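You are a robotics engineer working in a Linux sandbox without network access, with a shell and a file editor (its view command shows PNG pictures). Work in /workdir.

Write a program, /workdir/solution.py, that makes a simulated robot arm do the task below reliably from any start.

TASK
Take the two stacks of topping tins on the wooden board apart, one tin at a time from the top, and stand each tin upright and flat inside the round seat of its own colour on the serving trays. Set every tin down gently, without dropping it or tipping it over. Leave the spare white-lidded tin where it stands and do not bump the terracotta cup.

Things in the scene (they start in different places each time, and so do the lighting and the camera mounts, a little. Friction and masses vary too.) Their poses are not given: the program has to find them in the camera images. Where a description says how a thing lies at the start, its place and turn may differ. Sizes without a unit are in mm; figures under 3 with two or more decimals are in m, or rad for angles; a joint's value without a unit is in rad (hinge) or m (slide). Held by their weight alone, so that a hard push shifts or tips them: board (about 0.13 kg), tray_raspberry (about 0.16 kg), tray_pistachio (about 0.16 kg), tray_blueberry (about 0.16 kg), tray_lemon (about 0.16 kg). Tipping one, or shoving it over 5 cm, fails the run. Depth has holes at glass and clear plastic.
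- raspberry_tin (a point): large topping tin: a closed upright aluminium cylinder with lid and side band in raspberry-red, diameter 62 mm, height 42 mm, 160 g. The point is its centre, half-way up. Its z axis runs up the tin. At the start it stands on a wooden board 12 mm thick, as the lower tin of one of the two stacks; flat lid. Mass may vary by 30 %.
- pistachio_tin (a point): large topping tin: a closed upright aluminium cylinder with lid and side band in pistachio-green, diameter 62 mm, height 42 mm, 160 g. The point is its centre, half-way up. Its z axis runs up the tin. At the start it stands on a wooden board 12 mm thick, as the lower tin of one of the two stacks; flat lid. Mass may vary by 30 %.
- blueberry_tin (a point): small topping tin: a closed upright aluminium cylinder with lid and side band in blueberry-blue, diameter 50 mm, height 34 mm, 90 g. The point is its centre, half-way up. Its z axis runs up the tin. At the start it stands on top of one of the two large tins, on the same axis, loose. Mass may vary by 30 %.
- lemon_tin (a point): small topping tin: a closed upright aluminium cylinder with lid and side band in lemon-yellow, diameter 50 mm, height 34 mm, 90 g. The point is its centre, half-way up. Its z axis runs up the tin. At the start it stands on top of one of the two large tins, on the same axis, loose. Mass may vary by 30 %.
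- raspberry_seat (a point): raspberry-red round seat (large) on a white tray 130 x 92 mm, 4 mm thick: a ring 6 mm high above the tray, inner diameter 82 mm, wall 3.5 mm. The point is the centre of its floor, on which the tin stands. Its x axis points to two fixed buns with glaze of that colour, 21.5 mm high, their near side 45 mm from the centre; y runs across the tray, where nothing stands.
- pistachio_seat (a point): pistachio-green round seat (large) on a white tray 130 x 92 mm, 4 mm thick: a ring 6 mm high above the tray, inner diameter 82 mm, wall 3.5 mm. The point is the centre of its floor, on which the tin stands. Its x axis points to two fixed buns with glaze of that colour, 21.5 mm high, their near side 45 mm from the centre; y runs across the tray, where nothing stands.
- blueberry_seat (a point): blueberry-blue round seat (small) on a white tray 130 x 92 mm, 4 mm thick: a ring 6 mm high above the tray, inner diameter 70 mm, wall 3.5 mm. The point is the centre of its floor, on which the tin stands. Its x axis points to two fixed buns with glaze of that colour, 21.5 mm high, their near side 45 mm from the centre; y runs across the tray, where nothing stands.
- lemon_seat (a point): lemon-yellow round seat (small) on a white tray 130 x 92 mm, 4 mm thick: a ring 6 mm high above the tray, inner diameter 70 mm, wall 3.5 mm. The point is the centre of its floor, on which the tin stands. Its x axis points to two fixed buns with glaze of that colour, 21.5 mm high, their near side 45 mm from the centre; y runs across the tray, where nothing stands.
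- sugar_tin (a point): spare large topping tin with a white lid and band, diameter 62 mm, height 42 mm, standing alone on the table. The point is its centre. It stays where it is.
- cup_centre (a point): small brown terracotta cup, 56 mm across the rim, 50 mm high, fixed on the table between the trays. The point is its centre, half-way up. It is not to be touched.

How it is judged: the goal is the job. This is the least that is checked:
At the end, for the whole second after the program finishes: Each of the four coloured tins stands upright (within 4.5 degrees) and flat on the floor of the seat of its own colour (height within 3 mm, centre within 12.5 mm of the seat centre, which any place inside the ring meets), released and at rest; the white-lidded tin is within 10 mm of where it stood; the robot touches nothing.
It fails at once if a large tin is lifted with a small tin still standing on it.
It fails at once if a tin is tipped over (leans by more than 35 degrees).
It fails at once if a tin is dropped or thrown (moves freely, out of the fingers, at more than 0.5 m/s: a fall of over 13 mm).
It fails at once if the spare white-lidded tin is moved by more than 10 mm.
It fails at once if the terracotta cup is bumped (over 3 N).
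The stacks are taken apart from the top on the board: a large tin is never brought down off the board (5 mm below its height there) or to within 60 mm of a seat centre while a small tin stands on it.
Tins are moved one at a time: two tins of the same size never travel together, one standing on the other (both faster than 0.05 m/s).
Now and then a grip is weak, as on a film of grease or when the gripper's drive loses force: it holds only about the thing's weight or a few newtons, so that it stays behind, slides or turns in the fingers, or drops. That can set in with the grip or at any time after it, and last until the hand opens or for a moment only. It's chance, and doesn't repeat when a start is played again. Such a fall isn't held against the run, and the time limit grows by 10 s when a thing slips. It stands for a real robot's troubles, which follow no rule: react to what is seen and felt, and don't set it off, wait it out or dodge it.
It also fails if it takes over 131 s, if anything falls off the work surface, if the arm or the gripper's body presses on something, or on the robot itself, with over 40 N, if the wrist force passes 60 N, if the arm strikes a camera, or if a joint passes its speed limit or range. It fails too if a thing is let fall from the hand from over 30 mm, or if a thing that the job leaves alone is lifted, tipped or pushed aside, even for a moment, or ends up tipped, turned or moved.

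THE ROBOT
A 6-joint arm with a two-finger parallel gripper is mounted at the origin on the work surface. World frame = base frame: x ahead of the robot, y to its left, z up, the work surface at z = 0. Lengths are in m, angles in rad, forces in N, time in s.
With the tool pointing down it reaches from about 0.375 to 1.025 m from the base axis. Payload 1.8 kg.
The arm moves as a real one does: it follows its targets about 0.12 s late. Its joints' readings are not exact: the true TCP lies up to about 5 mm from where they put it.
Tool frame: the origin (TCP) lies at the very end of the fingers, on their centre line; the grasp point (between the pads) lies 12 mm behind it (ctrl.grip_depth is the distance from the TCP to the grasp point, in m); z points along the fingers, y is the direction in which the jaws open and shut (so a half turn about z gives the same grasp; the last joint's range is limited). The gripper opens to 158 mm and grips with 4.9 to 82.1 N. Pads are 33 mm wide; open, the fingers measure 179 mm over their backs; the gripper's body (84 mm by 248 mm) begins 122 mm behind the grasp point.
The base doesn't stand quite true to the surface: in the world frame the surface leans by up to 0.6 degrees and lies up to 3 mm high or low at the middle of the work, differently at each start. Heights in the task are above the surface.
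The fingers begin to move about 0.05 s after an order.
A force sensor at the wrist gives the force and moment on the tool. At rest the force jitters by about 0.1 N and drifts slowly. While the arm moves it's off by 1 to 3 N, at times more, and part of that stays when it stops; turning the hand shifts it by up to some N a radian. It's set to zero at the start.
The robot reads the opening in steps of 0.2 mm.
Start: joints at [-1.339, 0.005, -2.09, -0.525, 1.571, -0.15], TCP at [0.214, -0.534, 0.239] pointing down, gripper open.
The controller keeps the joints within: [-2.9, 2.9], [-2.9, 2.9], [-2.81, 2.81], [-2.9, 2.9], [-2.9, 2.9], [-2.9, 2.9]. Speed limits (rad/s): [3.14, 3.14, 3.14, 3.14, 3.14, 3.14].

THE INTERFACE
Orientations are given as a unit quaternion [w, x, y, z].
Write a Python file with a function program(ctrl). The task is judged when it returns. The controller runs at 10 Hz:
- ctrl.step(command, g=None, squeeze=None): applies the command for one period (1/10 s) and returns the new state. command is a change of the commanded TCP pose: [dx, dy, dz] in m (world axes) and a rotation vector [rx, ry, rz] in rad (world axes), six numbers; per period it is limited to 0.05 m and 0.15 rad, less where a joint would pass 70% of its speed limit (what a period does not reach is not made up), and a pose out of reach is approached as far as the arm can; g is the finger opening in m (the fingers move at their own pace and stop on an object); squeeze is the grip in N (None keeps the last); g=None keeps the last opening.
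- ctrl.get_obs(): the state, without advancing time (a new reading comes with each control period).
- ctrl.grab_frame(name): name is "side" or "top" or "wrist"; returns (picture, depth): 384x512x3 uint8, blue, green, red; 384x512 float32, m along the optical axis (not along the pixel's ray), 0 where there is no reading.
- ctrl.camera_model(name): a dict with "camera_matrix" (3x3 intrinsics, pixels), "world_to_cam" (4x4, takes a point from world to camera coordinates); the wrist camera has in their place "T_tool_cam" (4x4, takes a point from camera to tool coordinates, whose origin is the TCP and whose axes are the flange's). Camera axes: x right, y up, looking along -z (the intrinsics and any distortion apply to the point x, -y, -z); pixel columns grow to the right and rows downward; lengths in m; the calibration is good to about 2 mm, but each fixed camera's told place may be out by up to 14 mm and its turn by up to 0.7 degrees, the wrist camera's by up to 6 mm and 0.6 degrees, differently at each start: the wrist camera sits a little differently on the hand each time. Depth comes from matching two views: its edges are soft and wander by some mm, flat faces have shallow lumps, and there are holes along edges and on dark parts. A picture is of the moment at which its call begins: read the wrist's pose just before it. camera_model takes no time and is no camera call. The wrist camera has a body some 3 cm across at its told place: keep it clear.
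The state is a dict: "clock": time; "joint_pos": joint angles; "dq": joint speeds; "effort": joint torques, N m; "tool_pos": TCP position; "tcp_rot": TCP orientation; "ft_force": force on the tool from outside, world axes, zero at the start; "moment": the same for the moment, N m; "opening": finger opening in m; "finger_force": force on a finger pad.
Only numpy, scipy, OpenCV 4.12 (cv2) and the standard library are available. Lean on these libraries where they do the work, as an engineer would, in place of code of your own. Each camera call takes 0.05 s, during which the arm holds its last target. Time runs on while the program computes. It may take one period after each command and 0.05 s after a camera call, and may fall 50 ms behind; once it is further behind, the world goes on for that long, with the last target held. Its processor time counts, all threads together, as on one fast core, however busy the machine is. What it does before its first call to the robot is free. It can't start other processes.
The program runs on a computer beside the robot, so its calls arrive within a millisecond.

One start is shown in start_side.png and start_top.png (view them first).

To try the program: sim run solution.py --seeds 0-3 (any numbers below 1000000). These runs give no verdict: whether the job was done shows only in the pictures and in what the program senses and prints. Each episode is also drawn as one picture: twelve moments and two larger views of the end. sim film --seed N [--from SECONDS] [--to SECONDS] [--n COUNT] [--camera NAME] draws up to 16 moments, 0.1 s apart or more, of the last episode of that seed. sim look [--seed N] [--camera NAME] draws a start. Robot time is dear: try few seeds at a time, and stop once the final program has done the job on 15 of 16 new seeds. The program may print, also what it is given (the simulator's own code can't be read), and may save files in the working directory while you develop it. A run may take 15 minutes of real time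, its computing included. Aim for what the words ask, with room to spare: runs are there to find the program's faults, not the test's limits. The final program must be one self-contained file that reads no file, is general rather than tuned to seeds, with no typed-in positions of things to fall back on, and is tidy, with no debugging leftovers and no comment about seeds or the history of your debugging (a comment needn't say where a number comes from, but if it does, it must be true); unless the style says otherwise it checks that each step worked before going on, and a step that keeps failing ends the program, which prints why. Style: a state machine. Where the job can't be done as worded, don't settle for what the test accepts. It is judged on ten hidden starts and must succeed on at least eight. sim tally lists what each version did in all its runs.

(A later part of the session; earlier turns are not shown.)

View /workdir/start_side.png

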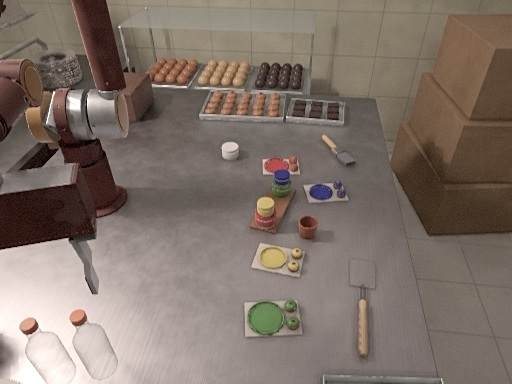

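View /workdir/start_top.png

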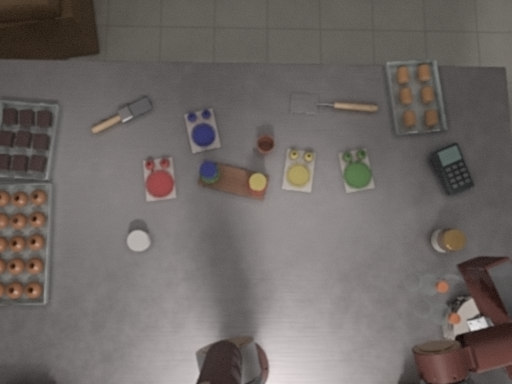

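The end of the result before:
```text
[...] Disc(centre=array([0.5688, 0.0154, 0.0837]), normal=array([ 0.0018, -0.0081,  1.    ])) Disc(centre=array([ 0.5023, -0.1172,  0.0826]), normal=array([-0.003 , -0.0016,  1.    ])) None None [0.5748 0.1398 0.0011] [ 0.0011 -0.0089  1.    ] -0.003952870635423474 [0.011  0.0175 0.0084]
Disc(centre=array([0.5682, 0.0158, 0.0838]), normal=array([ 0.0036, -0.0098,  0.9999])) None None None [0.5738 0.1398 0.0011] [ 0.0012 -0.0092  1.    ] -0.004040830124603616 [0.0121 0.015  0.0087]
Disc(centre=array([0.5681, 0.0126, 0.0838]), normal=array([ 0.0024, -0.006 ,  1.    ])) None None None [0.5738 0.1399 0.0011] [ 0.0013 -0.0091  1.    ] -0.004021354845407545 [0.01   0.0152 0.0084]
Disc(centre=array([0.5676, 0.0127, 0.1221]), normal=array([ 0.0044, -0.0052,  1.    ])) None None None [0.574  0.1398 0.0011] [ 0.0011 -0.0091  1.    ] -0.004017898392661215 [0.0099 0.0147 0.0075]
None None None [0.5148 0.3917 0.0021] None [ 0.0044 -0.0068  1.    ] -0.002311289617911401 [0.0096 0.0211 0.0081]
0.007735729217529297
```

```bash
cd /workdir; cat solution.py shim.py > dev.py; sim run dev.py --seeds 0-3
```

```text
seed 0: ran (62.65 s)
  peaks (forces smoothed over 0.04 s; joint_speed as a share of its limit): {'wrist_N': 14.56, 'joint_speed': 0.47}
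  printed:
        survey@0.0 calibrate@0.0 choose@5.8
      17.9 s  blueberry is seated: 3.1 mm off centre, +0.0 mm high, leaning 1.3 degrees
        find_seat@5.8 find_tin@7.2 grasp@8.7 lift@10.9 carry@11.7 [0.1, 0.8, -19.7]/0.9 set_down@13.4 [0.3, 0.8, -19.6]/1.0 release@16.0 [0.3, 0.8, -19.6]/1.0 find_tin@17.6 choose@17.9
      31.2 s  lemon is seated: 1.5 mm off centre, -0.1 mm high, leaning 1.5 degrees
        find_seat@17.9 find_tin@19.4 grasp@21.2 lift@23.4 carry@24.1 [0.4, 1.0, -18.1]/1.3 set_down@26.6 [0.5, 1.0, -18.1]/1.3 release@29.2 [0.3, 0.9, -18.1]/1.2 find_tin@30.9 choose@31.2
      45.2 s  raspberry is seated: 3.3 mm off centre, +0.1 mm high, leaning 1.4 degrees
        find_seat@31.2 find_tin@33.7 grasp@35.4 lift@38.0 carry@38.7 [-0.7, 1.2, -27.6]/1.1 set_down@40.9 [-1.0, 1.3, -27.6]/1.0 release@43.3 [-1.0, 1.5, -27.5]/1.1 find_tin@44.9 choose@45.2
      61.3 s  pistachio is seated: 2.6 mm off centre, -0.5 mm high, leaning 1.3 degrees
        find_seat@45.2 find_tin@46.8 grasp@50.0 lift@52.6 carry@53.3 [-1.0, 0.8, -27.1]/1.1 set_down@57.0 [-1.0, 1.1, -27.1]/1.1 release@59.5 [-1.0, 1.0, -27.1]/1.0 find_tin@61.1 choose@61.3
      61.3 s  all four tins are seated
    shift [ 0.0021 -0.001   0.    ]
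    data/run_1799214943997.pkl
seed 1: ran (65.5 s)
  peaks (forces smoothed over 0.04 s; joint_speed as a share of its limit): {'wrist_N': 9.19, 'joint_speed': 0.4}
  printed:
        survey@0.0 calibrate@0.0 choose@6.2
      18.3 s  blueberry is seated: 2.7 mm off centre, -0.1 mm high, leaning 0.6 degrees
        find_seat@6.2 find_tin@7.5 grasp@8.8 lift@11.2 carry@12.0 [0.3, 1.0, -18.1]/0.9 set_down@13.7 [0.4, 0.7, -18.0]/0.9 release@16.3 [0.6, 0.6, -18.0]/0.7 find_tin@17.9 choose@18.3
      31.2 s  lemon is seated: 2.0 mm off centre, -0.1 mm high, leaning 0.5 degrees
        find_seat@18.3 find_tin@20.1 grasp@21.7 lift@24.1 carry@24.9 [0.4, 0.5, -18.2]/0.8 set_down@26.7 [0.3, 0.7, -18.1]/0.8 release@29.4 [0.4, 0.4, -18.1]/0.9 find_tin@30.9 choose@31.2
      46.9 s  raspberry is seated: 3.0 mm off centre, -0.0 mm high, leaning 0.9 degrees
        find_seat@31.2 find_tin@33.0 grasp@36.0 lift@38.5 carry@39.2 [-0.0, 0.9, -26.4]/0.7 set_down@42.3 [0.1, 0.9, -26.3]/0.7 release@44.9 [0.1, 0.8, -26.3]/0.7 find_tin@46.5 choose@46.9
      64.2 s  pistachio is seated: 1.3 mm off centre, -0.1 mm high, leaning 0.6 degrees
        find_seat@46.9 find_tin@50.0 grasp@53.0 lift@55.5 carry@56.2 [0.9, 0.6, -27.4]/0.7 set_down@59.6 [0.9, 0.7, -27.3]/0.8 release@62.1 [0.9, 0.5, -27.3]/0.7 find_tin@63.8 choose@64.2
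      64.2 s  all four tins are seated
    shift [0.0013 0.0042 0.    ]
    data/run_1799214945209.pkl
seed 2: ran (61.55 s)
  peaks (forces smoothed over 0.04 s; joint_speed as a share of its limit): {'wrist_N': 9.64, 'joint_speed': 0.44}
  printed:
        survey@0.0 calibrate@0.0 choose@5.8
      18.7 s  lemon is seated: 0.5 mm off centre, -0.3 mm high, leaning 0.8 degrees
        find_seat@5.8 find_tin@7.4 grasp@9.1 lift@11.3 carry@12.0 [0.2, -0.5, -17.8]/0.6 set_down@14.2 [0.0, -0.3, -17.8]/0.5 release@16.7 [0.2, -0.5, -17.9]/0.5 find_tin@18.3 choose@18.7
      32.2 s  blueberry is seated: 1.0 mm off centre, -0.2 mm high, leaning 0.5 degrees
        find_seat@18.7 find_tin@20.2 grasp@22.0 lift@24.2 carry@24.9 [-0.5, -0.5, -18.0]/0.6 set_down@27.8 [-0.6, -0.3, -18.0]/0.6 release@30.4 [-0.4, -0.3, -18.0]/0.5 find_tin@31.9 choose@32.2
      46.9 s  raspberry is seated: 1.7 mm off centre, -0.1 mm high, leaning 0.8 degrees
        find_seat@32.2 find_tin@34.7 grasp@37.1 lift@39.6 carry@40.4 [0.5, -0.0, -26.2]/0.6 set_down@42.3 [0.8, -0.2, -21.5]/0.4 release@44.9 [0.8, -0.2, -21.5]/0.3 find_tin@46.5 choose@46.9
      60.2 s  pistachio is seated: 1.7 mm off centre, -0.2 mm high, leaning 0.6 degrees
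        find_seat@46.9 find_tin@48.3 grasp@50.0 lift@52.7 carry@53.4 [-0.1, -0.5, -26.1]/0.5 set_down@55.6 [0.0, -0.3, -26.1]/0.6 release@58.3 [-0.2, -0.3, -26.1]/0.6 find_tin@59.9 choose@60.2
      60.2 s  all four tins are seated
    shift [ 0.0032 -0.002   0.    ]
    data/run_1799214944560.pkl
seed 3: ran (62.77 s, 0.07 s of it while the program computed)
  peaks (forces smoothed over 0.04 s; joint_speed as a share of its limit): {'wrist_N': 10.04, 'joint_speed': 0.4}
  printed:
        survey@0.0 calibrate@0.0 choose@6.0
      17.2 s  blueberry is seated: 1.4 mm off centre, -0.1 mm high, leaning 0.9 degrees
        find_seat@6.0 find_tin@7.0 grasp@8.2 lift@10.4 carry@11.2 [-0.0, 0.8, -17.9]/0.8 set_down@12.8 [-0.2, 0.5, -17.9]/0.8 release@15.3 [-0.1, 0.5, -17.9]/0.8 find_tin@16.9 choose@17.2
      30.1 s  lemon is seated: 1.9 mm off centre, -0.2 mm high, leaning 1.1 degrees
        find_seat@17.2 find_tin@19.2 grasp@20.6 lift@22.9 carry@23.8 [0.5, 0.8, -19.1]/0.7 set_down@25.5 [0.6, 0.6, -19.1]/0.8 release@28.1 [0.5, 0.6, -19.1]/0.7 find_tin@29.6 choose@30.1
      45.0 s  raspberry is seated: 3.0 mm off centre, -0.1 mm high, leaning 0.5 degrees
        find_seat@30.1 find_tin@31.3 grasp@34.2 lift@37.0 carry@37.6 [-1.5, 0.8, -25.9]/0.7 set_down@40.6 [-1.5, 0.8, -25.8]/0.7 release@43.0 [-1.3, 0.7, -25.8]/0.7 find_tin@44.6 choose@45.0
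      61.4 s  pistachio is seated: 1.3 mm off centre, -0.2 mm high, leaning 0.9 degrees
        find_seat@45.0 find_tin@47.7 grasp@50.5 lift@53.2 carry@54.0 [-0.0, 0.4, -26.5]/0.8 set_down@56.9 [0.1, 0.5, -26.4]/0.7 release@59.5 [0.0, 0.5, -26.4]/0.8 find_tin@61.0 choose@61.4
      61.4 s  all four tins are seated
    shift [-0.0012  0.0002  0.    ]
    data/run_1799214942698.pkl
seed 0 drawn, picture: /workdir/pics/film_12_0.png
seed 1 drawn, picture: /workdir/pics/film_12_1.png
seed 2 drawn, picture: /workdir/pics/film_12_2.png
seed 3 drawn, picture: /workdir/pics/film_12_3.png
4 run
```

View /workdir/pics/film_12_0.png

```bash
cd /workdir; sim tally; cat > tr.py <<'E'
import pickle,sys,numpy as np
np.set_printoptions(precision=1,suppress=True,linewidth=200)
L=pickle.load(open(sys.argv[1],'rb'))
if len(sys.argv)>2:
  for o in L['obs']:
    if float(sys.argv[2])<=o['clock']<=float(sys.argv[3]): print(round(o['clock'],2),o['tool_pos']*1e3,o['ft_force'],round(o['opening']*1e3,1),round(o['finger_force'],1))
else:
  for o in L['obs']:
    if np.linalg.norm(o['ft_force'])>7 or 0<o['finger_force']<25: print(round(o['clock'],2),[s for s in L['states'] if s[2]<o['clock']][-1][0],o['ft_force'],round(o['opening']*1e3,1),round(o['finger_force'],1))
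E
python3 tr.py data/run_1799214943997.pkl;python3 tr.py data/run_1799214943997.pkl 13.4 17; echo; python3 tr.py data/run_1799214944560.pkl 39.4 43
```

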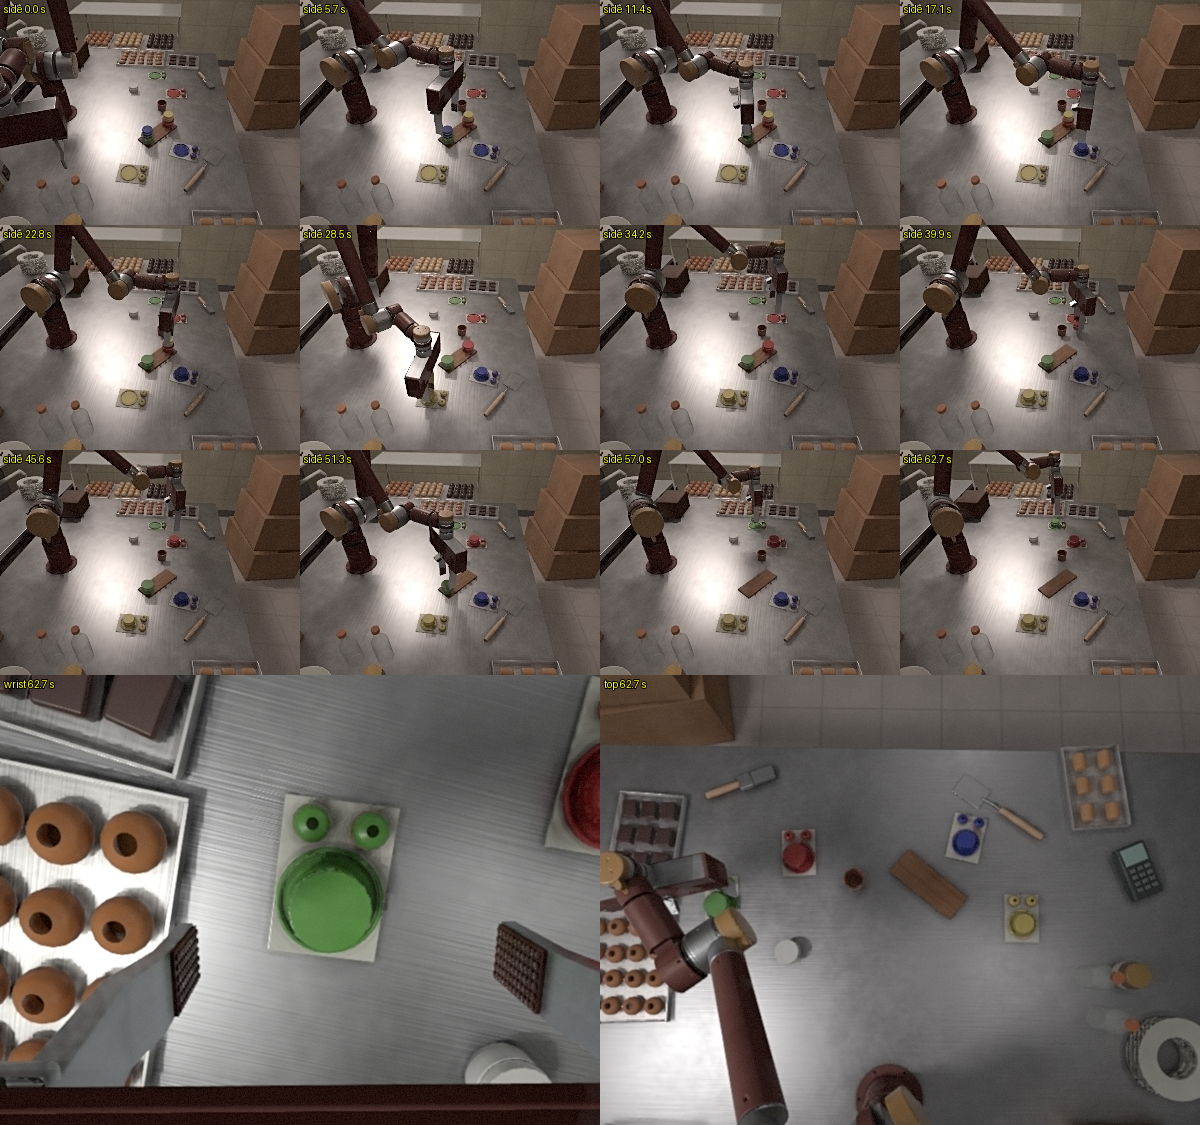

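```text
version 1, probe.py: 1 runs, on seeds 0; peak wrist force 1 N, highest fall 0 mm, largest shift of a thing to be left alone 0 mm
version 2, probe.py: 6 runs, on seeds 1-6; peak wrist force 1 N, highest fall 0 mm, largest shift of a thing to be left alone 0 mm
version 3, probe.py: 1 runs, on seeds 2; peak wrist force 9 N, highest fall 0 mm, largest shift of a thing to be left alone 0 mm
version 4, dev.py: 4 runs, on seeds 0-3; peak wrist force 15 N, highest fall 0 mm, largest shift of a thing to be left alone 0 mm
The program as it stands hasn't run.
6.1 find_seat [-8.6  0.6 -0.9] 157.8 0.0
6.2 find_seat [-8.2 -2.6  0.4] 157.8 0.0
6.3 find_seat [-8.8 -2.5 -0.2] 157.8 0.0
6.4 find_seat [-7.9 -1.5 -1.3] 157.8 0.0
6.5 find_seat [-8.6 -2.3 -1. ] 157.8 0.0
6.6 find_seat [-7.3 -2.7 -0.8] 157.8 0.0
7.1 find_seat [-7.4 -1.9 -0.3] 157.8 0.0
7.2 find_seat [-7.4 -2.  -0.4] 157.8 0.0
7.35 find_tin [-7.2 -2.1 -0.3] 157.8 0.0
7.65 find_tin [-7.1 -3.  -0.5] 157.8 0.0
7.75 find_tin [-7.7 -2.2  0.1] 157.8 0.0
7.85 find_tin [-6.7 -2.3 -0. ] 157.8 0.0
7.95 find_tin [-8.5 -2.1  0.2] 157.8 0.0
8.05 find_tin [-8.7 -1.9 -1.2] 157.8 0.0
8.15 find_tin [-9.9 -3.1 -0.5] 157.8 0.0
8.25 find_tin [-9.4 -2.8 -0.4] 157.8 0.0
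8.35 find_tin [-9.3 -3.2  0.1] 157.8 0.0
8.45 find_tin [-8.  -2.6 -0.1] 157.8 0.0
8.55 find_tin [-7.6 -2.6 -0.6] 157.8 0.0
8.65 find_tin [-7.6 -3.  -0.7] 157.8 0.0
8.8 grasp [-7.4 -2.5 -0.7] 151.4 0.0
8.9 grasp [-8.1 -3.1  0.5] 125.4 0.0
9.0 grasp [-8.4 -4.1  0.7] 95.9 0.0
9.1 grasp [-8.9 -3.7 -0.8] 78.6 0.0
9.2 grasp [-8.2 -4.5 -1.3] 76.3 0.0
9.3 grasp [-8.6 -4.2 -1.1] 76.1 0.0
9.4 grasp [-8.5 -4.1 -0.3] 76.1 0.0
9.5 grasp [-8.7 -4.2 -0.6] 76.1 0.0
9.6 grasp [-8.3 -4.4 -0. ] 76.1 0.0
9.7 grasp [-8.6 -4.3 -0.1] 76.1 0.0
9.8 grasp [-8.7 -4.3  0.1] 76.1 0.0
9.9 grasp [-9.3 -4.  -0.3] 76.1 0.0
10.0 grasp [-8.8 -3.7 -0.7] 76.1 0.0
10.1 grasp [-8.2 -4.  -0.2] 76.1 0.0
10.2 grasp [-8.9 -3.9 -0.9] 76.1 0.0
10.3 grasp [-8.4 -4.5 -0.4] 76.1 0.0
10.4 grasp [-8.8 -3.8 -0.6] 76.1 0.0
10.5 grasp [-8.5 -3.9 -0.5] 76.1 0.0
10.6 grasp [-8.4 -4.  -0.2] 76.1 0.0
10.7 grasp [-8.5 -4.1 -0.2] 69.5 0.0
10.8 grasp [-8.7 -4.2 -0.8] 49.5 30.0
10.9 grasp [-8.5 -3.9 -0. ] 49.5 30.0
11.0 lift [-8.5 -3.9 -0.3] 49.5 30.0
11.1 lift [-8.3 -4.2 -0.8] 49.5 30.0
11.2 lift [-9.2 -4.  -1.8] 49.5 30.0
11.3 lift [-9.2 -4.4 -0.9] 49.5 30.0
11.4 lift [-9.1 -4.1 -1.4] 49.5 30.0
11.5 lift [-8.7 -4.4 -1.4] 49.5 30.0
11.6 lift [-8.7 -4.1 -1. ] 49.5 30.0
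11.7 lift [-8.7 -4.1 -1.2] 49.5 30.0
11.85 carry [-8.5 -4.3 -1.5] 49.5 30.0
11.95 carry [-7.5 -4.3 -2.5] 49.5 30.0
12.05 carry [-9.8 -3.3 -1.9] 49.5 30.0
12.15 carry [-9.6 -4.2 -0.8] 49.5 30.0
12.25 carry [-8.8 -2.5  1. ] 49.5 30.0
12.35 carry [-8.6 -3.2 -2.1] 49.5 30.0
12.45 carry [-10.4  -2.9  -0.9] 49.5 30.0
12.55 carry [-8.4 -2.4  1. ] 49.5 30.0
12.65 carry [-7.6 -3.   0. ] 49.5 30.0
12.75 carry [-8.9 -3.3 -0.7] 49.5 30.0
12.85 carry [-8.1 -2.9 -1.2] 49.5 30.0
12.95 carry [-6.9 -3.5 -1.6] 49.5 30.0
13.05 carry [-6.6 -3.2 -1.7] 49.5 30.0
13.25 carry [-6.7 -2.8 -0.7] 49.5 30.0
13.35 carry [-7.8 -2.5 -1.3] 49.5 30.0
13.45 carry [-8.  -2.4 -0.7] 49.5 30.0
13.6 set_down [-8.  -2.5 -1.1] 49.5 30.0
13.7 set_down [-7.7 -2.7 -0.7] 49.5 30.0
13.8 set_down [-8.3 -2.8 -0.7] 49.5 30.0
13.9 set_down [-8.2 -2.6 -0.6] 49.5 30.0
14.0 set_down [-7.8 -2.  -0.3] 49.5 30.0
14.1 set_down [-7.8 -2.4 -0. ] 49.5 30.0
14.2 set_down [-7.8 -2.3 -1.3] 49.5 30.0
14.3 set_down [-7.6 -2.2 -1.3] 49.5 30.0
14.4 set_down [-7.3 -3.1 -1.4] 49.5 30.0
14.5 set_down [-7.5 -2.4 -1.2] 49.5 30.0
14.6 set_down [-7.6 -2.5 -1. ] 49.5 30.0
14.75 set_down [-7.9 -2.7 -1.2] 49.5 30.0
14.85 set_down [-7.5 -2.7 -0.7] 49.5 30.0
14.95 set_down [-7.9 -2.8 -1.2] 49.5 30.0
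15.05 set_down [-7.9 -2.7 -0.8] 49.5 30.0
15.15 set_down [-8.2 -2.4 -1.3] 49.5 30.0
15.25 set_down [-7.6 -2.4 -1.1] 49.5 30.0
15.4 set_down [-7.7 -2.7 -0.9] 49.5 30.0
15.5 set_down [-7.5 -2.8 -0.7] 49.5 30.0
15.6 set_down [-7.5 -3.  -1.1] 49.5 30.0
15.7 set_down [-7.3 -2.5 -1. ] 49.5 30.0
15.8 set_down [-7.7 -2.2  0.5] 49.5 30.0
15.9 set_down [-8.5 -2.1  3.4] 49.5 30.0
16.0 set_down [-8.8 -1.8  6.4] 49.5 30.0
16.1 release [-6.7 -2.6  0.2] 56.1 0.0
16.2 release [-8.1 -2.5 -1.1] 73.0 0.0
16.3 release [-7.6 -2.9 -0. ] 75.7 0.0
16.4 release [-8.5 -2.7 -0.6] 75.9 0.0
16.5 release [-7.4 -2.5 -0.1] 76.1 0.0
16.6 release [-8.  -2.6 -2.5] 76.1 0.0
16.7 release [-7.7 -1.8 -1.5] 76.1 0.0
16.8 release [-7.1 -2.1 -0.9] 76.1 0.0
17.0 release [-7.8 -2.8 -0.3] 76.1 0.0
17.1 release [-7.1 -2.5  0.6] 76.1 0.0
17.2 release [-7.4 -3.1 -0.1] 76.1 0.0
17.3 release [-8.7 -2.2  0.5] 76.1 0.0
17.4 release [-7.9 -2.8  0.4] 76.1 0.0
17.5 release [-7.7 -2.8 -0.7] 76.1 0.0
17.6 release [-8.  -2.6 -1.4] 76.1 0.0
17.7 find_tin [-8.1 -2.6 -0.7] 82.4 0.0
17.8 find_tin [-7.8 -2.3 -0.5] 108.5 0.0
17.9 find_tin [-7.5 -2.2 -0.5] 138.0 0.0
18.05 find_seat [-7.5 -2.2 -0.5] 157.1 0.0
18.25 find_seat [-7.1 -2.5 -1.1] 157.8 0.0
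18.45 find_seat [-7.4 -1.6 -0.3] 157.8 0.0
18.55 find_seat [-7.9 -1.7  0.4] 157.8 0.0
18.65 find_seat [-7.6 -1.2 -1.5] 157.8 0.0
18.75 find_seat [-6.9 -2.4  0.6] 157.8 0.0
18.85 find_seat [-7.8 -0.8 -1. ] 157.8 0.0
18.95 find_seat [-7.2 -1.1 -1. ] 157.8 0.0
19.05 find_seat [-7.9 -2.5 -0.4] 157.8 0.0
19.15 find_seat [-8.3 -3.  -0.1] 157.8 0.0
19.25 find_seat [-9.  -2.2 -0.2] 157.8 0.0
19.35 find_seat [-7.5 -2.1 -1.2] 157.8 0.0
19.7 find_tin [-7.8 -3.9 -0.9] 157.8 0.0
19.8 find_tin [-7.4 -2.  -0.6] 157.8 0.0
19.9 find_tin [-8.4 -3.  -0.3] 157.8 0.0
20.0 find_tin [-6.8 -2.1 -1.1] 157.8 0.0
20.1 find_tin [-6.3 -3.6 -0.8] 157.8 0.0
20.2 find_tin [-7.2 -2.7  0.1] 157.8 0.0
20.4 find_tin [-7.2 -1.3 -0. ] 157.8 0.0
20.5 find_tin [-8.1 -2.3 -0.7] 157.8 0.0
20.8 find_tin [-7.4 -2.  -0.3] 157.8 0.0
20.9 find_tin [-6.9 -1.4 -1.3] 157.8 0.0
21.0 find_tin [-7.2 -1.2 -0.4] 157.8 0.0
21.2 find_tin [-7.4 -2.3 -0.2] 157.8 0.0
21.35 grasp [-7.6 -2.6  0.4] 151.4 0.0
21.45 grasp [-8.3 -2.2 -0.5] 125.4 0.0
21.55 grasp [-7.6 -2.1  0.8] 95.9 0.0
21.65 grasp [-7.6 -1.2 -0.5] 78.6 0.0
21.75 grasp [-7.4 -1.1 -1.4] 76.3 0.0
21.85 grasp [-6.9 -2.1 -0.4] 76.1 0.0
21.95 grasp [-7.4 -2.1 -0.2] 76.1 0.0
22.05 grasp [-7.6 -2.1 -0.1] 76.1 0.0
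22.15 grasp [-7.6 -2.1 -0.5] 76.1 0.0
22.25 grasp [-7.8 -2.2  0.3] 76.1 0.0
22.35 grasp [-7.6 -1.7 -0.2] 76.1 0.0
22.45 grasp [-7.5 -1.9 -0.2] 76.1 0.0
22.55 grasp [-7.6 -2.4 -0.8] 76.1 0.0
22.65 grasp [-7.9 -2.4 -0.3] 76.1 0.0
22.75 grasp [-7.5 -2.  -0.3] 76.1 0.0
22.85 grasp [-7.  -1.8 -0.8] 76.1 0.0
22.95 grasp [-7.7 -2.  -0.7] 76.1 0.0
23.05 grasp [-7.7 -2.6 -0.2] 76.1 0.0
23.15 grasp [-7.4 -2.4 -0.3] 76.1 0.0
23.25 grasp [-7.6 -2.4 -0.3] 69.5 0.0
23.35 grasp [-7.3 -1.6 -1.1] 49.5 30.0
23.45 grasp [-7.6 -2.1 -0.5] 49.5 30.0
23.55 lift [-7.4 -2.1 -0.5] 49.5 30.0
23.65 lift [-7.5 -2.4 -0.6] 49.5 30.0
23.75 lift [-8.1 -2.4 -2.2] 49.5 30.0
23.85 lift [-7.1 -1.7 -1.2] 49.5 30.0
23.95 lift [-7.4 -2.3 -1.7] 49.5 30.0
24.05 lift [-7.7 -2.  -1.7] 49.5 30.0
24.15 lift [-7.1 -2.1 -1.2] 49.5 30.0
24.3 carry [-6.9 -2.  -2.1] 49.5 30.0
24.4 carry [-7.3 -2.4 -2.4] 49.5 30.0
24.5 carry [-7.7 -2.2 -2.3] 49.5 30.0
24.6 carry [-7.9  0.4  0.7] 49.5 30.0
24.7 carry [-7.4 -1.8 -0.8] 49.5 30.0
24.8 carry [-9.2 -1.4 -2.1] 49.5 30.0
24.9 carry [-7.3 -1.8 -0.1] 49.5 30.0
25.0 carry [-8.7 -2.8 -0.8] 49.5 30.0
25.1 carry [-7.7 -1.7 -1.6] 49.5 30.0
25.2 carry [-6.3 -2.6 -2.3] 49.5 30.0
25.3 carry [-8.5 -2.7 -0.3] 49.5 30.0
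25.4 carry [-7.1 -2.2  0.3] 49.5 30.0
25.5 carry [-5.5 -2.5 -5.3] 49.5 30.0
25.6 carry [-5.8 -3.6 -2.5] 49.5 30.0
25.7 carry [-8.9 -3.1 -0. ] 49.5 30.0
25.8 carry [-6.7 -3.7 -1.1] 49.5 30.0
25.9 carry [-6.9 -3.3 -2. ] 49.5 30.0
26.0 carry [-8.4 -3.1 -1.8] 49.5 30.0
26.1 carry [-7.4 -3.8 -0.1] 49.5 30.0
26.2 carry [-8.8 -3.3 -2.4] 49.5 30.0
26.3 carry [-8.4 -2.2 -2.1] 49.5 30.0
26.4 carry [-8.3 -3.  -1.3] 49.5 30.0
26.5 carry [-8.3 -2.3 -1.2] 49.5 30.0
26.6 carry [-7.9 -2.5 -1.4] 49.5 30.0
26.75 set_down [-7.6 -2.6 -1.6] 49.5 30.0
26.85 set_down [-8.1 -2.4 -1.7] 49.5 30.0
26.95 set_down [-7.3 -2.6 -0.5] 49.5 30.0
27.05 set_down [-7.8 -2.7 -1.3] 49.5 30.0
27.15 set_down [-7.4 -2.7 -1.5] 49.5 30.0
27.25 set_down [-7.3 -2.6 -2. ] 49.5 30.0
27.35 set_down [-7.6 -2.2 -2. ] 49.5 30.0
27.45 set_down [-7.3 -2.2 -1.2] 49.5 30.0
27.55 set_down [-7.4 -2.1 -1.9] 49.5 30.0
27.65 set_down [-7.7 -2.3 -1.6] 49.5 30.0
27.75 set_down [-7.7 -2.3 -1.3] 49.5 30.0
27.9 set_down [-7.9 -2.3 -1.3] 49.5 30.0
28.0 set_down [-7.7 -2.4 -0.9] 49.5 30.0
28.1 set_down [-7.1 -2.5 -1. ] 49.5 30.0
28.2 set_down [-7.9 -2.2 -1.9] 49.5 30.0
28.3 set_down [-7.6 -2.  -1.6] 49.5 30.0
28.4 set_down [-7.3 -2.4 -1.4] 49.5 30.0
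28.5 set_down [-7.5 -2.5 -1.4] 49.5 30.0
28.65 set_down [-7.3 -2.3 -1.4] 49.5 30.0
28.75 set_down [-7.5 -2.4 -1. ] 49.5 30.0
28.85 set_down [-7.5 -2.2 -1.7] 49.5 30.0
28.95 set_down [-7.5 -2.2 -1.2] 49.5 30.0
29.05 set_down [-7.7 -1.2  0.2] 49.5 30.0
29.15 set_down [-11.1   0.6   8.7] 49.5 30.0
29.25 set_down [-12.9   2.1  13.1] 49.5 30.1
29.35 release [-6.5 -2.7  0. ] 55.9 0.0
29.45 release [-7.1 -2.2 -0.1] 73.0 0.0
29.55 release [-8.3 -2.  -1.1] 75.7 0.0
29.65 release [-7.3 -2.2 -0.4] 75.9 0.0
29.75 release [-7.7 -1.7 -0.3] 76.1 0.0
29.85 release [-7.7 -2.  -2.6] 76.1 0.0
30.05 release [-7.2 -2.2 -1.7] 76.1 0.0
30.15 release [-8.5 -2.7 -0.1] 76.1 0.0
30.25 release [-7.5 -1.9 -0.9] 76.1 0.0
30.35 release [-7.4 -2.3 -1.1] 76.1 0.0
30.45 release [-7.9 -2.4 -0. ] 76.1 0.0
30.55 release [-7.9 -2.8  0.7] 76.1 0.0
30.65 release [-8.1 -2.4  0.2] 76.1 0.0
30.75 release [-7.8 -2.1 -0.1] 76.1 0.0
30.85 release [-7.5 -1.9 -0.3] 76.1 0.0
30.95 find_tin [-7.9 -2.5  0.1] 82.4 0.0
31.05 find_tin [-7.5 -2.2 -0.6] 108.5 0.0
31.15 find_tin [-7.3 -2.5 -0.1] 138.0 0.0
31.25 find_tin [-7.1 -2.3 -0.6] 155.2 0.0
31.4 find_seat [-7.6 -2.6 -0.5] 157.8 0.0
31.5 find_seat [-8.8 -3.3 -0.6] 157.8 0.0
31.6 find_seat [-7.9 -4.8  0.8] 157.8 0.0
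31.7 find_seat [-8.3 -3.1 -0.6] 157.8 0.0
31.8 find_seat [-7.5 -3.2 -0.9] 157.8 0.0
31.9 find_seat [-8.3 -3.5 -0.9] 157.8 0.0
32.0 find_seat [-8.6 -3.5 -0.6] 157.8 0.0
32.1 find_seat [-8.7 -3.1 -0.5] 157.8 0.0
32.2 find_seat [-8.4 -3.5 -0.8] 157.8 0.0
32.3 find_seat [-6.3 -4.  -1.5] 157.8 0.0
32.4 find_seat [-9.2 -2.4 -0.1] 157.8 0.0
32.5 find_seat [-7.9 -2.   0.6] 157.8 0.0
32.6 find_seat [-8.8 -4.8  0.2] 157.8 0.0
32.7 find_seat [-7.5 -3.   0.4] 157.8 0.0
32.8 find_seat [-8.6 -3.7 -0.1] 157.8 0.0
32.9 find_seat [-7.3 -4.2 -0.7] 157.8 0.0
33.0 find_seat [-9.4 -4.  -0.4] 157.8 0.0
33.1 find_seat [-8.4 -2.3  0.2] 157.8 0.0
33.2 find_seat [-7.4 -2.7 -0.5] 157.8 0.0
33.3 find_seat [-7.6 -2.5 -0.1] 157.8 0.0
33.4 find_seat [-8.8 -3.  -0.1] 157.8 0.0
33.5 find_seat [-8.3 -2.3 -0.2] 157.8 0.0
33.6 find_seat [-8.  -3.9 -0.6] 157.8 0.0
33.7 find_seat [-8.5 -4.5 -0.4] 157.8 0.0
33.85 find_tin [-8.7 -4.5 -0.3] 157.8 0.0
33.95 find_tin [-8.6 -2.4  0.6] 157.8 0.0
34.05 find_tin [-8.1 -3.4 -0.4] 157.8 0.0
34.15 find_tin [-8.4 -3.6 -0.5] 157.8 0.0
34.25 find_tin [-8.8 -4.8  0.1] 157.8 0.0
34.35 find_tin [-8.2 -4.  -0.2] 157.8 0.0
34.45 find_tin [-9.2 -4.2 -0.6] 157.8 0.0
34.55 find_tin [-10.1  -3.9   0.7] 157.8 0.0
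34.65 find_tin [-9.  -4.7  0.4] 157.8 0.0
34.75 find_tin [-8.6 -5.   0.9] 157.8 0.0
34.85 find_tin [-8.9 -3.6 -0.2] 157.8 0.0
34.95 find_tin [-9.  -6.1 -0.2] 157.8 0.0
35.05 find_tin [-8.8 -6.2 -0.9] 157.8 0.0
35.15 find_tin [-8.5 -7.3 -0.5] 157.8 0.0
35.25 find_tin [-9.2 -5.8  0.2] 157.8 0.0
35.35 find_tin [-8.9 -4.8 -0. ] 157.8 0.0
35.5 grasp [-9.  -5.  -0.1] 151.4 0.0
35.6 grasp [-9.5 -5.   0.2] 125.4 0.0
35.7 grasp [-9.2 -5.3  0.4] 97.0 0.0
35.8 grasp [-8.8 -5.2 -0.7] 89.2 0.0
35.9 grasp [-9.  -6.6  0.4] 88.1 0.0
36.0 grasp [-9.  -6.8 -0.1] 88.1 0.0
36.1 grasp [-9.2 -7.5 -0.6] 88.1 0.0
36.2 grasp [-9.8 -7.8 -1.3] 88.1 0.0
36.3 grasp [-9.2 -7.7 -1. ] 88.1 0.0
36.4 grasp [-9.4 -7.7 -0.7] 88.1 0.0
36.5 grasp [-9.3 -7.8 -0.4] 88.1 0.0
36.6 grasp [-9.4 -7.5 -0.2] 88.1 0.0
36.7 grasp [-9.6 -7.8  0.2] 88.1 0.0
36.8 grasp [-9.3 -7.8  0.1] 88.1 0.0
36.9 grasp [-9.  -7.8 -0.2] 88.1 0.0
37.0 grasp [-8.7 -8.  -0. ] 88.1 0.0
37.1 grasp [-9.2 -8.4  0.1] 88.1 0.0
37.2 grasp [-9.1 -8.8 -0.3] 88.1 0.0
37.3 grasp [-9.2 -8.2 -0.8] 88.1 0.0
37.4 grasp [-8.9 -7.9 -0.5] 88.1 0.0
37.5 grasp [-8.9 -8.3 -0.8] 88.1 0.0
37.6 grasp [-9.3 -7.9 -0.9] 88.1 0.0
37.7 grasp [-9.2 -8.1 -0.3] 88.1 0.0
37.8 grasp [-9.5 -7.9 -0.2] 81.5 0.0
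37.9 grasp [-9.3 -7.9 -0.5] 61.5 30.0
38.0 grasp [-9.3 -7.7  0.2] 61.5 30.0
38.1 lift [-9.3 -7.9  0.1] 61.5 30.0
38.2 lift [-9.1 -8.  -0.1] 61.5 30.0
38.3 lift [-9.6 -8.  -2.6] 61.5 30.0
38.4 lift [-9.3 -8.2 -1.1] 61.5 30.0
38.5 lift [-9.5 -7.9 -1.3] 61.5 30.0
38.6 lift [-9.6 -7.9 -1.7] 61.5 30.0
38.7 lift [-9.1 -7.6 -1.9] 61.5 30.0
38.85 carry [-9.1 -7.9 -2.3] 61.5 30.0
38.95 carry [-8.6 -7.1 -2.9] 61.5 30.0
39.05 carry [-9.  -7.3 -2.7] 61.5 30.0
39.15 carry [-12.7  -9.5   0. ] 61.5 30.0
39.25 carry [-11.8  -8.1  -0.6] 61.5 30.0
39.35 carry [-9.1 -7.9 -0.4] 61.5 30.0
39.45 carry [-10.6  -7.9  -2.7] 61.5 30.0
39.55 carry [-8.3 -7.  -0.8] 61.5 30.0
39.65 carry [-7.1 -6.4 -2.8] 61.5 30.0
39.75 carry [-9.7 -7.4 -3.3] 61.5 30.0
39.85 carry [-8.2 -6.6 -1.6] 61.5 30.0
39.95 carry [-8.4 -4.6 -1.8] 61.5 30.0
40.05 carry [-10.9  -4.5  -3.4] 61.5 30.0
40.15 carry [-9.4 -5.1 -0.3] 61.5 30.0
40.25 carry [-9.9 -4.3  0.1] 61.5 30.0
40.35 carry [-9.2 -4.2 -2.3] 61.5 30.0
40.45 carry [-8.3 -3.9 -1.8] 61.5 30.0
40.55 carry [-8.7 -3.5 -1.1] 61.5 30.0
40.65 carry [-8.9 -4.3 -1.3] 61.5 30.0
40.75 carry [-9.1 -4.8 -1.8] 61.5 30.0
40.85 carry [-9.1 -4.4 -1.7] 61.5 30.0
41.0 set_down [-9.1 -4.7 -1.4] 61.5 30.0
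41.1 set_down [-9.2 -4.6 -0.9] 61.5 30.0
41.2 set_down [-9.3 -5.2 -1.7] 61.5 30.0
41.3 set_down [-8.4 -4.6 -1.5] 61.5 30.0
41.4 set_down [-8.8 -4.9 -1.8] 61.5 30.0
41.5 set_down [-8.6 -4.3 -2.1] 61.5 30.0
41.6 set_down [-8.5 -4.7 -2. ] 61.5 30.0
41.7 set_down [-8.8 -4.7 -2.3] 61.5 30.0
41.8 set_down [-8.9 -4.7 -1.8] 61.5 30.0
41.9 set_down [-8.8 -4.9 -1.5] 61.5 30.0
42.05 set_down [-8.8 -4.7 -1.9] 61.5 30.0
42.15 set_down [-8.5 -4.6 -1.3] 61.5 30.0
42.25 set_down [-8.1 -4.9 -1.3] 61.5 30.0
42.35 set_down [-8.7 -5.  -2. ] 61.5 30.0
42.45 set_down [-8.9 -4.9 -2. ] 61.5 30.0
42.55 set_down [-9.  -4.7 -1.6] 61.5 30.0
42.7 set_down [-8.6 -4.7 -1.4] 61.5 30.0
42.8 set_down [-8.5 -4.5 -1.3] 61.5 30.0
42.9 set_down [-8.8 -4.3 -1.9] 61.5 30.0
43.0 set_down [-8.7 -4.6 -1.4] 61.5 30.0
43.1 set_down [-9.7 -5.3  1.3] 61.5 30.0
43.2 set_down [-10.1  -4.9   4.4] 61.5 30.0
43.3 set_down [-10.4  -5.2   7.6] 61.5 30.0
43.4 release [-7.9 -4.7 -0.1] 68.1 0.0
43.5 release [-9.1 -4.5 -0.5] 85.0 0.0
43.6 release [-8.8 -4.9 -0.4] 87.7 0.0
43.7 release [-9.  -4.7 -0.4] 87.9 0.0
43.8 release [-8.9 -4.7  0.2] 87.9 0.0
43.9 release [-9.  -4.7 -2.2] 88.1 0.0
44.0 release [-8.9 -5.  -1.1] 88.1 0.0
44.1 release [-8.6 -4.7 -0.4] 88.1 0.0
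44.2 release [-8.1 -4.6  0.1] 88.1 0.0
44.3 release [-9.  -4.4 -1. ] 88.1 0.0
44.4 release [-9.5 -4.6 -0.5] 88.1 0.0
44.5 release [-8.5 -4.4  0.2] 88.1 0.0
44.6 release [-8.5 -5.5  1.1] 88.1 0.0
44.7 release [-8.9 -4.6  0.3] 88.1 0.0
44.8 release [-8.9 -4.6 -0.5] 88.1 0.0
44.9 release [-9.  -4.5 -0.4] 88.1 0.0
45.0 find_tin [-8.5 -4.6 -0.3] 94.5 0.0
45.1 find_tin [-9.  -4.3 -0.7] 120.5 0.0
45.2 find_tin [-8.7 -5.3 -0.3] 148.9 0.0
45.35 find_seat [-8.9 -4.8 -0.7] 157.4 0.0
45.45 find_seat [-8.1 -7.2 -1.1] 157.8 0.0
45.55 find_seat [-8.5 -6.9 -0.4] 157.8 0.0
45.65 find_seat [-8.2 -5.1 -0.9] 157.8 0.0
45.75 find_seat [-9.4 -4.3 -1.2] 157.8 0.0
45.85 find_seat [-7.8 -6.3 -0.6] 157.8 0.0
45.95 find_seat [-8.8 -6.1 -1.3] 157.8 0.0
46.05 find_seat [-8.5 -6.6 -1.3] 157.8 0.0
46.15 find_seat [-9.6 -5.  -1.1] 157.8 0.0
46.25 find_seat [-9.2 -5.3  0.1] 157.8 0.0
46.35 find_seat [-10.3  -5.6  -1.8] 157.8 0.0
46.45 find_seat [-9.1 -3.2 -1.2] 157.8 0.0
46.55 find_seat [-9.3 -4.9 -0.5] 157.8 0.0
46.65 find_seat [-9.1 -5.6 -0.1] 157.8 0.0
46.75 find_seat [-9.  -5.9 -0.3] 157.8 0.0
46.9 find_tin [-8.8 -6.1 -0.4] 157.8 0.0
47.0 find_tin [-9.2 -2.6  0.4] 157.8 0.0
47.1 find_tin [-9.9 -4.  -0.1] 157.8 0.0
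47.2 find_tin [-9.3 -4.6 -1.8] 157.8 0.0
47.3 find_tin [-8.3 -4.5  0.3] 157.8 0.0
47.4 find_tin [-8.5 -4.1 -0.3] 157.8 0.0
47.5 find_tin [-9.4 -5.2 -0.6] 157.8 0.0
47.6 find_tin [-9.1 -5.9 -0.6] 157.8 0.0
47.7 find_tin [-9.4 -5.2 -0.8] 157.8 0.0
47.8 find_tin [-8.6 -5.6 -0.7] 157.8 0.0
47.9 find_tin [-7.4 -4.2 -1.4] 157.8 0.0
48.0 find_tin [-9.2 -4.6  0.3] 157.8 0.0
48.1 find_tin [-7.4 -5.5 -2.2] 157.8 0.0
48.2 find_tin [-8.5 -5.9 -1.5] 157.8 0.0
48.3 find_tin [-8.9 -6.2 -0.1] 157.8 0.0
48.4 find_tin [-8.  -5.1 -0.6] 157.8 0.0
48.5 find_tin [-9.1 -6.1  0.5] 157.8 0.0
48.6 find_tin [-8.7 -7.2 -0. ] 157.8 0.0
48.7 find_tin [-8.4 -5.6 -0.3] 157.8 0.0
48.8 find_tin [-8.8 -4.5 -0.4] 157.8 0.0
48.95 find_tin [-8.4 -3.8 -0.4] 157.8 0.0
49.05 find_tin [-6.4 -4.4  0.3] 157.8 0.0
49.15 find_tin [-8.3 -3.4 -0.3] 157.8 0.0
49.25 find_tin [-8.9 -4.1 -1.1] 157.8 0.0
49.35 find_tin [-8.6 -3.3  0.5] 157.8 0.0
49.45 find_tin [-8.3 -5.2  0.6] 157.8 0.0
49.55 find_tin [-9.  -5.2  0.1] 157.8 0.0
49.65 find_tin [-9.8 -4.3 -0. ] 157.8 0.0
49.75 find_tin [-9.8 -6.7  0.5] 157.8 0.0
49.85 find_tin [-9.9 -5.6 -0.7] 157.8 0.0
49.95 find_tin [-9.7 -5.1 -0.2] 157.8 0.0
50.05 find_tin [-8.7 -4.5 -0.3] 157.8 0.0
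50.2 grasp [-9.  -4.6 -0.4] 151.4 0.0
50.3 grasp [-9.  -5.   0.5] 125.4 0.0
50.4 grasp [-8.6 -5.7  0. ] 97.0 0.0
50.5 grasp [-9.6 -5.4 -0.5] 89.2 0.0
50.6 grasp [-9.3 -5.1  0.6] 88.1 0.0
50.7 grasp [-9.4 -6.1 -0. ] 88.1 0.0
50.8 grasp [-9.7 -6.5 -0.3] 88.1 0.0
50.9 grasp [-10.1  -6.9  -1.3] 88.1 0.0
51.0 grasp [-8.8 -7.2 -1. ] 88.1 0.0
51.1 grasp [-9.5 -7.4 -0.6] 88.1 0.0
51.2 grasp [-9.3 -7.7 -0.3] 88.1 0.0
51.3 grasp [-9.5 -7.2  0.1] 88.1 0.0
51.4 grasp [-9.6 -7.6  0.2] 88.1 0.0
51.5 grasp [-9.4 -7.1 -0.1] 88.1 0.0
51.6 grasp [-9.2 -7.  -0.4] 88.1 0.0
51.7 grasp [-9.8 -7.9  0.2] 88.1 0.0
51.8 grasp [-9.2 -7.5 -0.2] 88.1 0.0
51.9 grasp [-9.7 -7.4 -0.7] 88.1 0.0
52.0 grasp [-9.  -7.6 -0.2] 88.1 0.0
52.1 grasp [-9.1 -7.1 -0.9] 88.1 0.0
52.2 grasp [-9.3 -7.2 -1.1] 88.1 0.0
52.3 grasp [-9.2 -7.7 -0.5] 88.1 0.0
52.4 grasp [-9.4 -7.5 -0.6] 81.5 0.0
52.5 grasp [-8.9 -7.7 -1.8] 61.5 30.0
52.6 grasp [-9.1 -7.6  0.1] 61.5 30.0
52.7 lift [-9.4 -7.5  0.1] 61.5 30.0
52.8 lift [-8.5 -7.6 -1.5] 61.5 30.0
52.9 lift [-9.5 -7.7 -2.6] 61.5 30.0
53.0 lift [-9.5 -7.6 -1.5] 61.5 30.0
53.1 lift [-9.9 -7.  -1.4] 61.5 30.0
53.2 lift [-9.3 -7.7 -1.4] 61.5 30.0
53.3 lift [-9.2 -7.5 -1.9] 61.5 30.0
53.45 carry [-9.3 -7.3 -1.9] 61.5 30.0
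53.55 carry [-8.8 -7.6 -2.8] 61.5 30.0
53.65 carry [-8.6 -7.1 -2.8] 61.5 30.0
53.75 carry [-9.3 -7.1 -2.4] 61.5 30.0
53.85 carry [-9.2 -9.3 -1.2] 61.5 30.0
53.95 carry [-7.1 -8.9 -0.2] 61.5 30.0
54.05 carry [-8.8 -7.5 -0.5] 61.5 30.0
54.15 carry [-10.3  -7.8  -1.6] 61.5 30.0
54.25 carry [-9.3 -8.1 -1.7] 61.5 30.0
54.35 carry [-8.8 -6.6 -2.3] 61.5 30.0
54.45 carry [-8.9 -6.7 -3.9] 61.5 30.0
54.55 carry [-9.6 -7.7 -3. ] 61.5 30.0
54.65 carry [-10.7  -7.1  -2. ] 61.5 30.0
54.75 carry [-9.6 -6.7 -2.3] 61.5 30.0
54.85 carry [-10.1  -7.3  -4. ] 61.5 30.0
54.95 carry [-8.6 -6.5 -1.7] 61.5 30.0
55.05 carry [-12.6  -6.4  -3.4] 61.5 30.0
55.15 carry [-9.2 -8.  -2.1] 61.5 30.0
55.25 carry [-10.3  -5.8  -1.3] 61.5 30.0
55.35 carry [-8.9 -7.8 -2.6] 61.5 30.0
55.45 carry [-9.5 -5.9 -1. ] 61.5 30.0
55.55 carry [-9.  -5.9 -3.2] 61.5 30.0
55.65 carry [-10.1  -6.1  -1.8] 61.5 30.0
55.75 carry [-9.  -4.6 -2.2] 61.5 30.0
55.85 carry [-10.3  -4.2  -1.7] 61.5 30.0
55.95 carry [-9.1 -4.6 -2.9] 61.5 30.0
56.05 carry [-9.6 -5.6 -1. ] 61.5 30.0
56.15 carry [-9.4 -5.6 -1.3] 61.5 30.0
56.25 carry [-8.4 -4.6 -3.5] 61.5 30.0
56.35 carry [-8.  -3.8 -3.4] 61.5 30.0
56.45 carry [-9.5 -4.9 -1.7] 61.5 30.0
56.55 carry [-8.  -4.9 -1.7] 61.5 30.0
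56.65 carry [-8.4 -3.2 -1.7] 61.5 30.0
56.75 carry [-8.5 -4.6 -2.1] 61.5 30.0
56.85 carry [-8.9 -4.7 -2.2] 61.5 30.0
56.95 carry [-9.1 -4.8 -1.9] 61.5 30.0
57.1 set_down [-9.  -4.9 -2. ] 61.5 30.0
57.2 set_down [-8.9 -4.7 -1.5] 61.5 30.0
57.3 set_down [-9.1 -5.9 -1.6] 61.5 30.0
57.4 set_down [-8.8 -4.5 -2.1] 61.5 30.0
57.5 set_down [-8.4 -5.  -2.2] 61.5 30.0
57.6 set_down [-9.1 -4.7 -2.5] 61.5 30.0
57.7 set_down [-9.3 -4.5 -2.3] 61.5 30.0
57.8 set_down [-8.9 -4.8 -1.9] 61.5 30.0
57.9 set_down [-8.9 -4.9 -2.7] 61.5 30.0
58.0 set_down [-8.5 -4.4 -2. ] 61.5 30.0
58.15 set_down [-9.2 -4.6 -2. ] 61.5 30.0
58.25 set_down [-9.  -4.3 -1.5] 61.5 30.0
58.35 set_down [-8.4 -4.5 -1.1] 61.5 30.0
58.45 set_down [-8.9 -4.5 -1.8] 61.5 30.0
58.55 set_down [-9.2 -4.4 -2. ] 61.5 30.0
58.65 set_down [-9.  -4.4 -2.2] 61.5 30.0
58.75 set_down [-9.  -4.6 -2.1] 61.5 30.0
58.9 set_down [-9.  -4.4 -2.3] 61.5 30.0
59.0 set_down [-8.9 -4.4 -1.7] 61.5 30.0
59.1 set_down [-8.9 -4.9 -2.2] 61.5 30.0
59.2 set_down [-8.7 -4.4 -2. ] 61.5 30.0
59.3 set_down [-9.  -4.6 -1. ] 61.5 30.0
59.4 set_down [-9.  -4.9  2.3] 61.5 30.0
59.5 set_down [-10.   -5.6   5.6] 61.5 30.0
59.6 release [-8.6 -4.4  0.2] 68.1 0.0
59.7 release [-8.6 -4.5 -0.7] 85.0 0.0
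59.8 release [-9.2 -4.8 -0.5] 87.7 0.0
59.9 release [-8.6 -4.8 -0.6] 87.9 0.0
60.0 release [-8.4 -4.8 -0.6] 87.9 0.0
60.1 release [-8.3 -5.4 -2.7] 88.1 0.0
60.2 release [-8.3 -3.1 -0.8] 88.1 0.0
60.3 release [-8.5 -4.2 -0.7] 88.1 0.0
60.4 release [-9.  -5.  -0.4] 88.1 0.0
60.5 release [-9.4 -4.3 -0.2] 88.1 0.0
60.6 release [-8.5 -5.  -0.3] 88.1 0.0
60.7 release [-8.8 -4.9 -0.1] 88.1 0.0
60.8 release [-8.6 -5.1  0.6] 88.1 0.0
60.9 release [-8.3 -4.8  0.8] 88.1 0.0
61.0 release [-8.5 -5.1 -0.2] 88.1 0.0
61.1 release [-8.7 -4.9 -0.5] 88.1 0.0
61.2 find_tin [-8.6 -4.6 -0.3] 94.5 0.0
61.3 find_tin [-8.9 -5.1 -0.8] 120.5 0.0
13.45 [ 674.4 -196.9   61.7] [-8.  -2.4 -0.7] 49.5 30.0
13.6 [ 674.2 -196.8   61.2] [-8.  -2.5 -1.1] 49.5 30.0
13.7 [ 673.9 -196.7   60.1] [-7.7 -2.7 -0.7] 49.5 30.0
13.8 [ 673.1 -196.3   56.8] [-8.3 -2.8 -0.7] 49.5 30.0
13.9 [ 674.6 -197.    54. ] [-8.2 -2.6 -0.6] 49.5 30.0
14.0 [ 676.  -197.6   50.4] [-7.8 -2.  -0.3] 49.5 30.0
14.1 [ 676.2 -197.8   45.6] [-7.8 -2.4 -0. ] 49.5 30.0
14.2 [ 675.1 -196.8   39.8] [-7.8 -2.3 -1.3] 49.5 30.0
14.3 [ 674.4 -196.    35.2] [-7.6 -2.2 -1.3] 49.5 30.0
14.4 [ 674.2 -196.    32.2] [-7.3 -3.1 -1.4] 49.5 30.0
14.5 [ 674.1 -195.9   30.9] [-7.5 -2.4 -1.2] 49.5 30.0
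14.6 [ 674.3 -196.    31. ] [-7.6 -2.5 -1. ] 49.5 30.0
14.75 [ 674.3 -196.    31. ] [-7.9 -2.7 -1.2] 49.5 30.0
14.85 [ 674.9 -196.1   30.6] [-7.5 -2.7 -0.7] 49.5 30.0
14.95 [ 674.1 -195.9   27.8] [-7.9 -2.8 -1.2] 49.5 30.0
15.05 [ 673.6 -195.3   24.4] [-7.9 -2.7 -0.8] 49.5 30.0
15.15 [ 673.5 -195.3   21.9] [-8.2 -2.4 -1.3] 49.5 30.0
15.25 [ 673.5 -195.1   20.6] [-7.6 -2.4 -1.1] 49.5 30.0
15.4 [ 673.9 -195.3   20.9] [-7.7 -2.7 -0.9] 49.5 30.0
15.5 [ 674.1 -195.4   20.3] [-7.5 -2.8 -0.7] 49.5 30.0
15.6 [ 673.8 -195.3   19. ] [-7.5 -3.  -1.1] 49.5 30.0
15.7 [ 674.  -195.4   18.1] [-7.3 -2.5 -1. ] 49.5 30.0
15.8 [ 674.1 -195.4   17.1] [-7.7 -2.2  0.5] 49.5 30.0
15.9 [ 674.8 -195.6   17.1] [-8.5 -2.1  3.4] 49.5 30.0
16.0 [ 675.5 -195.8   17. ] [-8.8 -1.8  6.4] 49.5 30.0
16.1 [ 674.8 -195.6   16.2] [-6.7 -2.6  0.2] 56.1 0.0
16.2 [ 673.5 -195.    15.2] [-8.1 -2.5 -1.1] 73.0 0.0
16.3 [ 674.  -195.3   15.7] [-7.6 -2.9 -0. ] 75.7 0.0
16.4 [ 673.5 -195.    15.2] [-8.5 -2.7 -0.6] 75.9 0.0
16.5 [ 674.  -195.3   15.7] [-7.4 -2.5 -0.1] 76.1 0.0
16.6 [ 671.3 -194.2   15.3] [-8.  -2.6 -2.5] 76.1 0.0
16.7 [ 670.7 -193.8   25. ] [-7.7 -1.8 -1.5] 76.1 0.0
16.8 [ 670.9 -193.9   41.6] [-7.1 -2.1 -0.9] 76.1 0.0
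16.9 [ 671.5 -194.2   60.7] [-6.3 -2.5 -0.6] 76.1 0.0
17.0 [ 671.8 -194.3   80.7] [-7.8 -2.8 -0.3] 76.1 0.0

39.45 [570.9  18.1  23.6] [-0.2  1.7  0. ] 81.5 0.0
39.55 [570.9  18.1  23.6] [-0.2  2.1 -1. ] 61.5 30.0
39.65 [570.9  18.2  23.6] [-0.3  1.8 -0.2] 61.5 30.0
39.75 [570.9  18.2  23.6] [-0.1  1.8 -0.3] 61.5 30.0
39.85 [570.9  18.1  23.6] [ 0.   1.8 -0.8] 61.5 30.0
39.95 [569.8  18.1  24.8] [-1.   1.8 -2.1] 61.5 30.0
40.05 [569.8  18.2  28.9] [-1.   1.5 -1.2] 61.5 30.0
40.15 [569.4  18.3  32.3] [-0.4  1.5 -1.4] 61.5 30.0
40.25 [569.3  18.2  34.2] [-0.1  1.6 -1.2] 61.5 30.0
40.35 [568.9  18.4  34.4] [-0.3  1.9 -1.6] 61.5 30.0
40.5 [568.4  18.4  34.3] [-0.3  2.2 -2.4] 61.5 30.0
40.6 [568.   18.4  37. ] [-0.1  2.  -3.3] 61.5 30.0
40.7 [568.8  18.3  45.9] [-0.   2.4 -2.8] 61.5 30.0
40.8 [571.8  18.2  59.3] [-3.  3.  1.] 61.5 30.0
40.9 [582.5  10.6  65.4] [ 0.2  3.6 -2.5] 61.5 30.0
41.0 [593.4  -5.9  69.3] [ 2.3  4.3 -1.3] 61.5 30.0
41.1 [599.4 -27.6  74.6] [ 0.9  3.2 -2.4] 61.5 30.0
41.2 [602.6 -52.   81. ] [-0.2  2.9  0.5] 61.7 13.5
41.3 [602.8 -79.9  83.4] [ 0.3  1.6 -1. ] 61.5 30.0
41.4 [ 598.4 -107.7   83.4] [-0.8  2.8 -1.6] 61.5 30.0
41.5 [ 592.7 -135.4   83.4] [ 0.1  1.1 -1.8] 61.5 30.0
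41.6 [ 586.1 -161.5   83.4] [-0.1  0.9 -0.9] 61.5 30.0
41.7 [ 581.7 -185.2   81.1] [ 1.3  1.1 -0.2] 61.5 30.0
41.8 [ 574.8 -204.9   72.2] [-0.6  1.3 -3. ] 61.5 30.0
41.9 [ 567.2 -220.6   63.8] [-0.1  1.6 -2.6] 61.5 30.0
42.0 [ 561.5 -234.3   61.6] [-0.8  0.9 -1.3] 61.5 30.0
42.1 [ 558.2 -243.6   61.4] [-0.9  0.8 -1.3] 61.5 30.0
42.2 [ 555.9 -246.9   60.3] [-0.   0.9 -1.8] 61.5 30.0
42.3 [ 555.3 -247.1   59.7] [-0.2  1.5 -1.2] 61.5 30.0
42.45 [ 555.4 -246.9   59.4] [-0.1  1.5 -0.9] 61.5 30.0
42.55 [ 555.4 -246.9   58.4] [ 0.   1.4 -0.8] 61.5 30.0
42.65 [ 555.2 -246.6   55.5] [ 0.1  0.9 -1.3] 61.5 30.0
42.75 [ 554.4 -246.7   51. ] [-0.5  1.9 -1.7] 61.5 30.0
42.85 [ 553.7 -246.7   45.9] [-0.2  1.5 -1.5] 61.5 30.0
42.95 [ 553.  -246.8   40.8] [ 0.3  1.1 -1.5] 61.5 30.0
```

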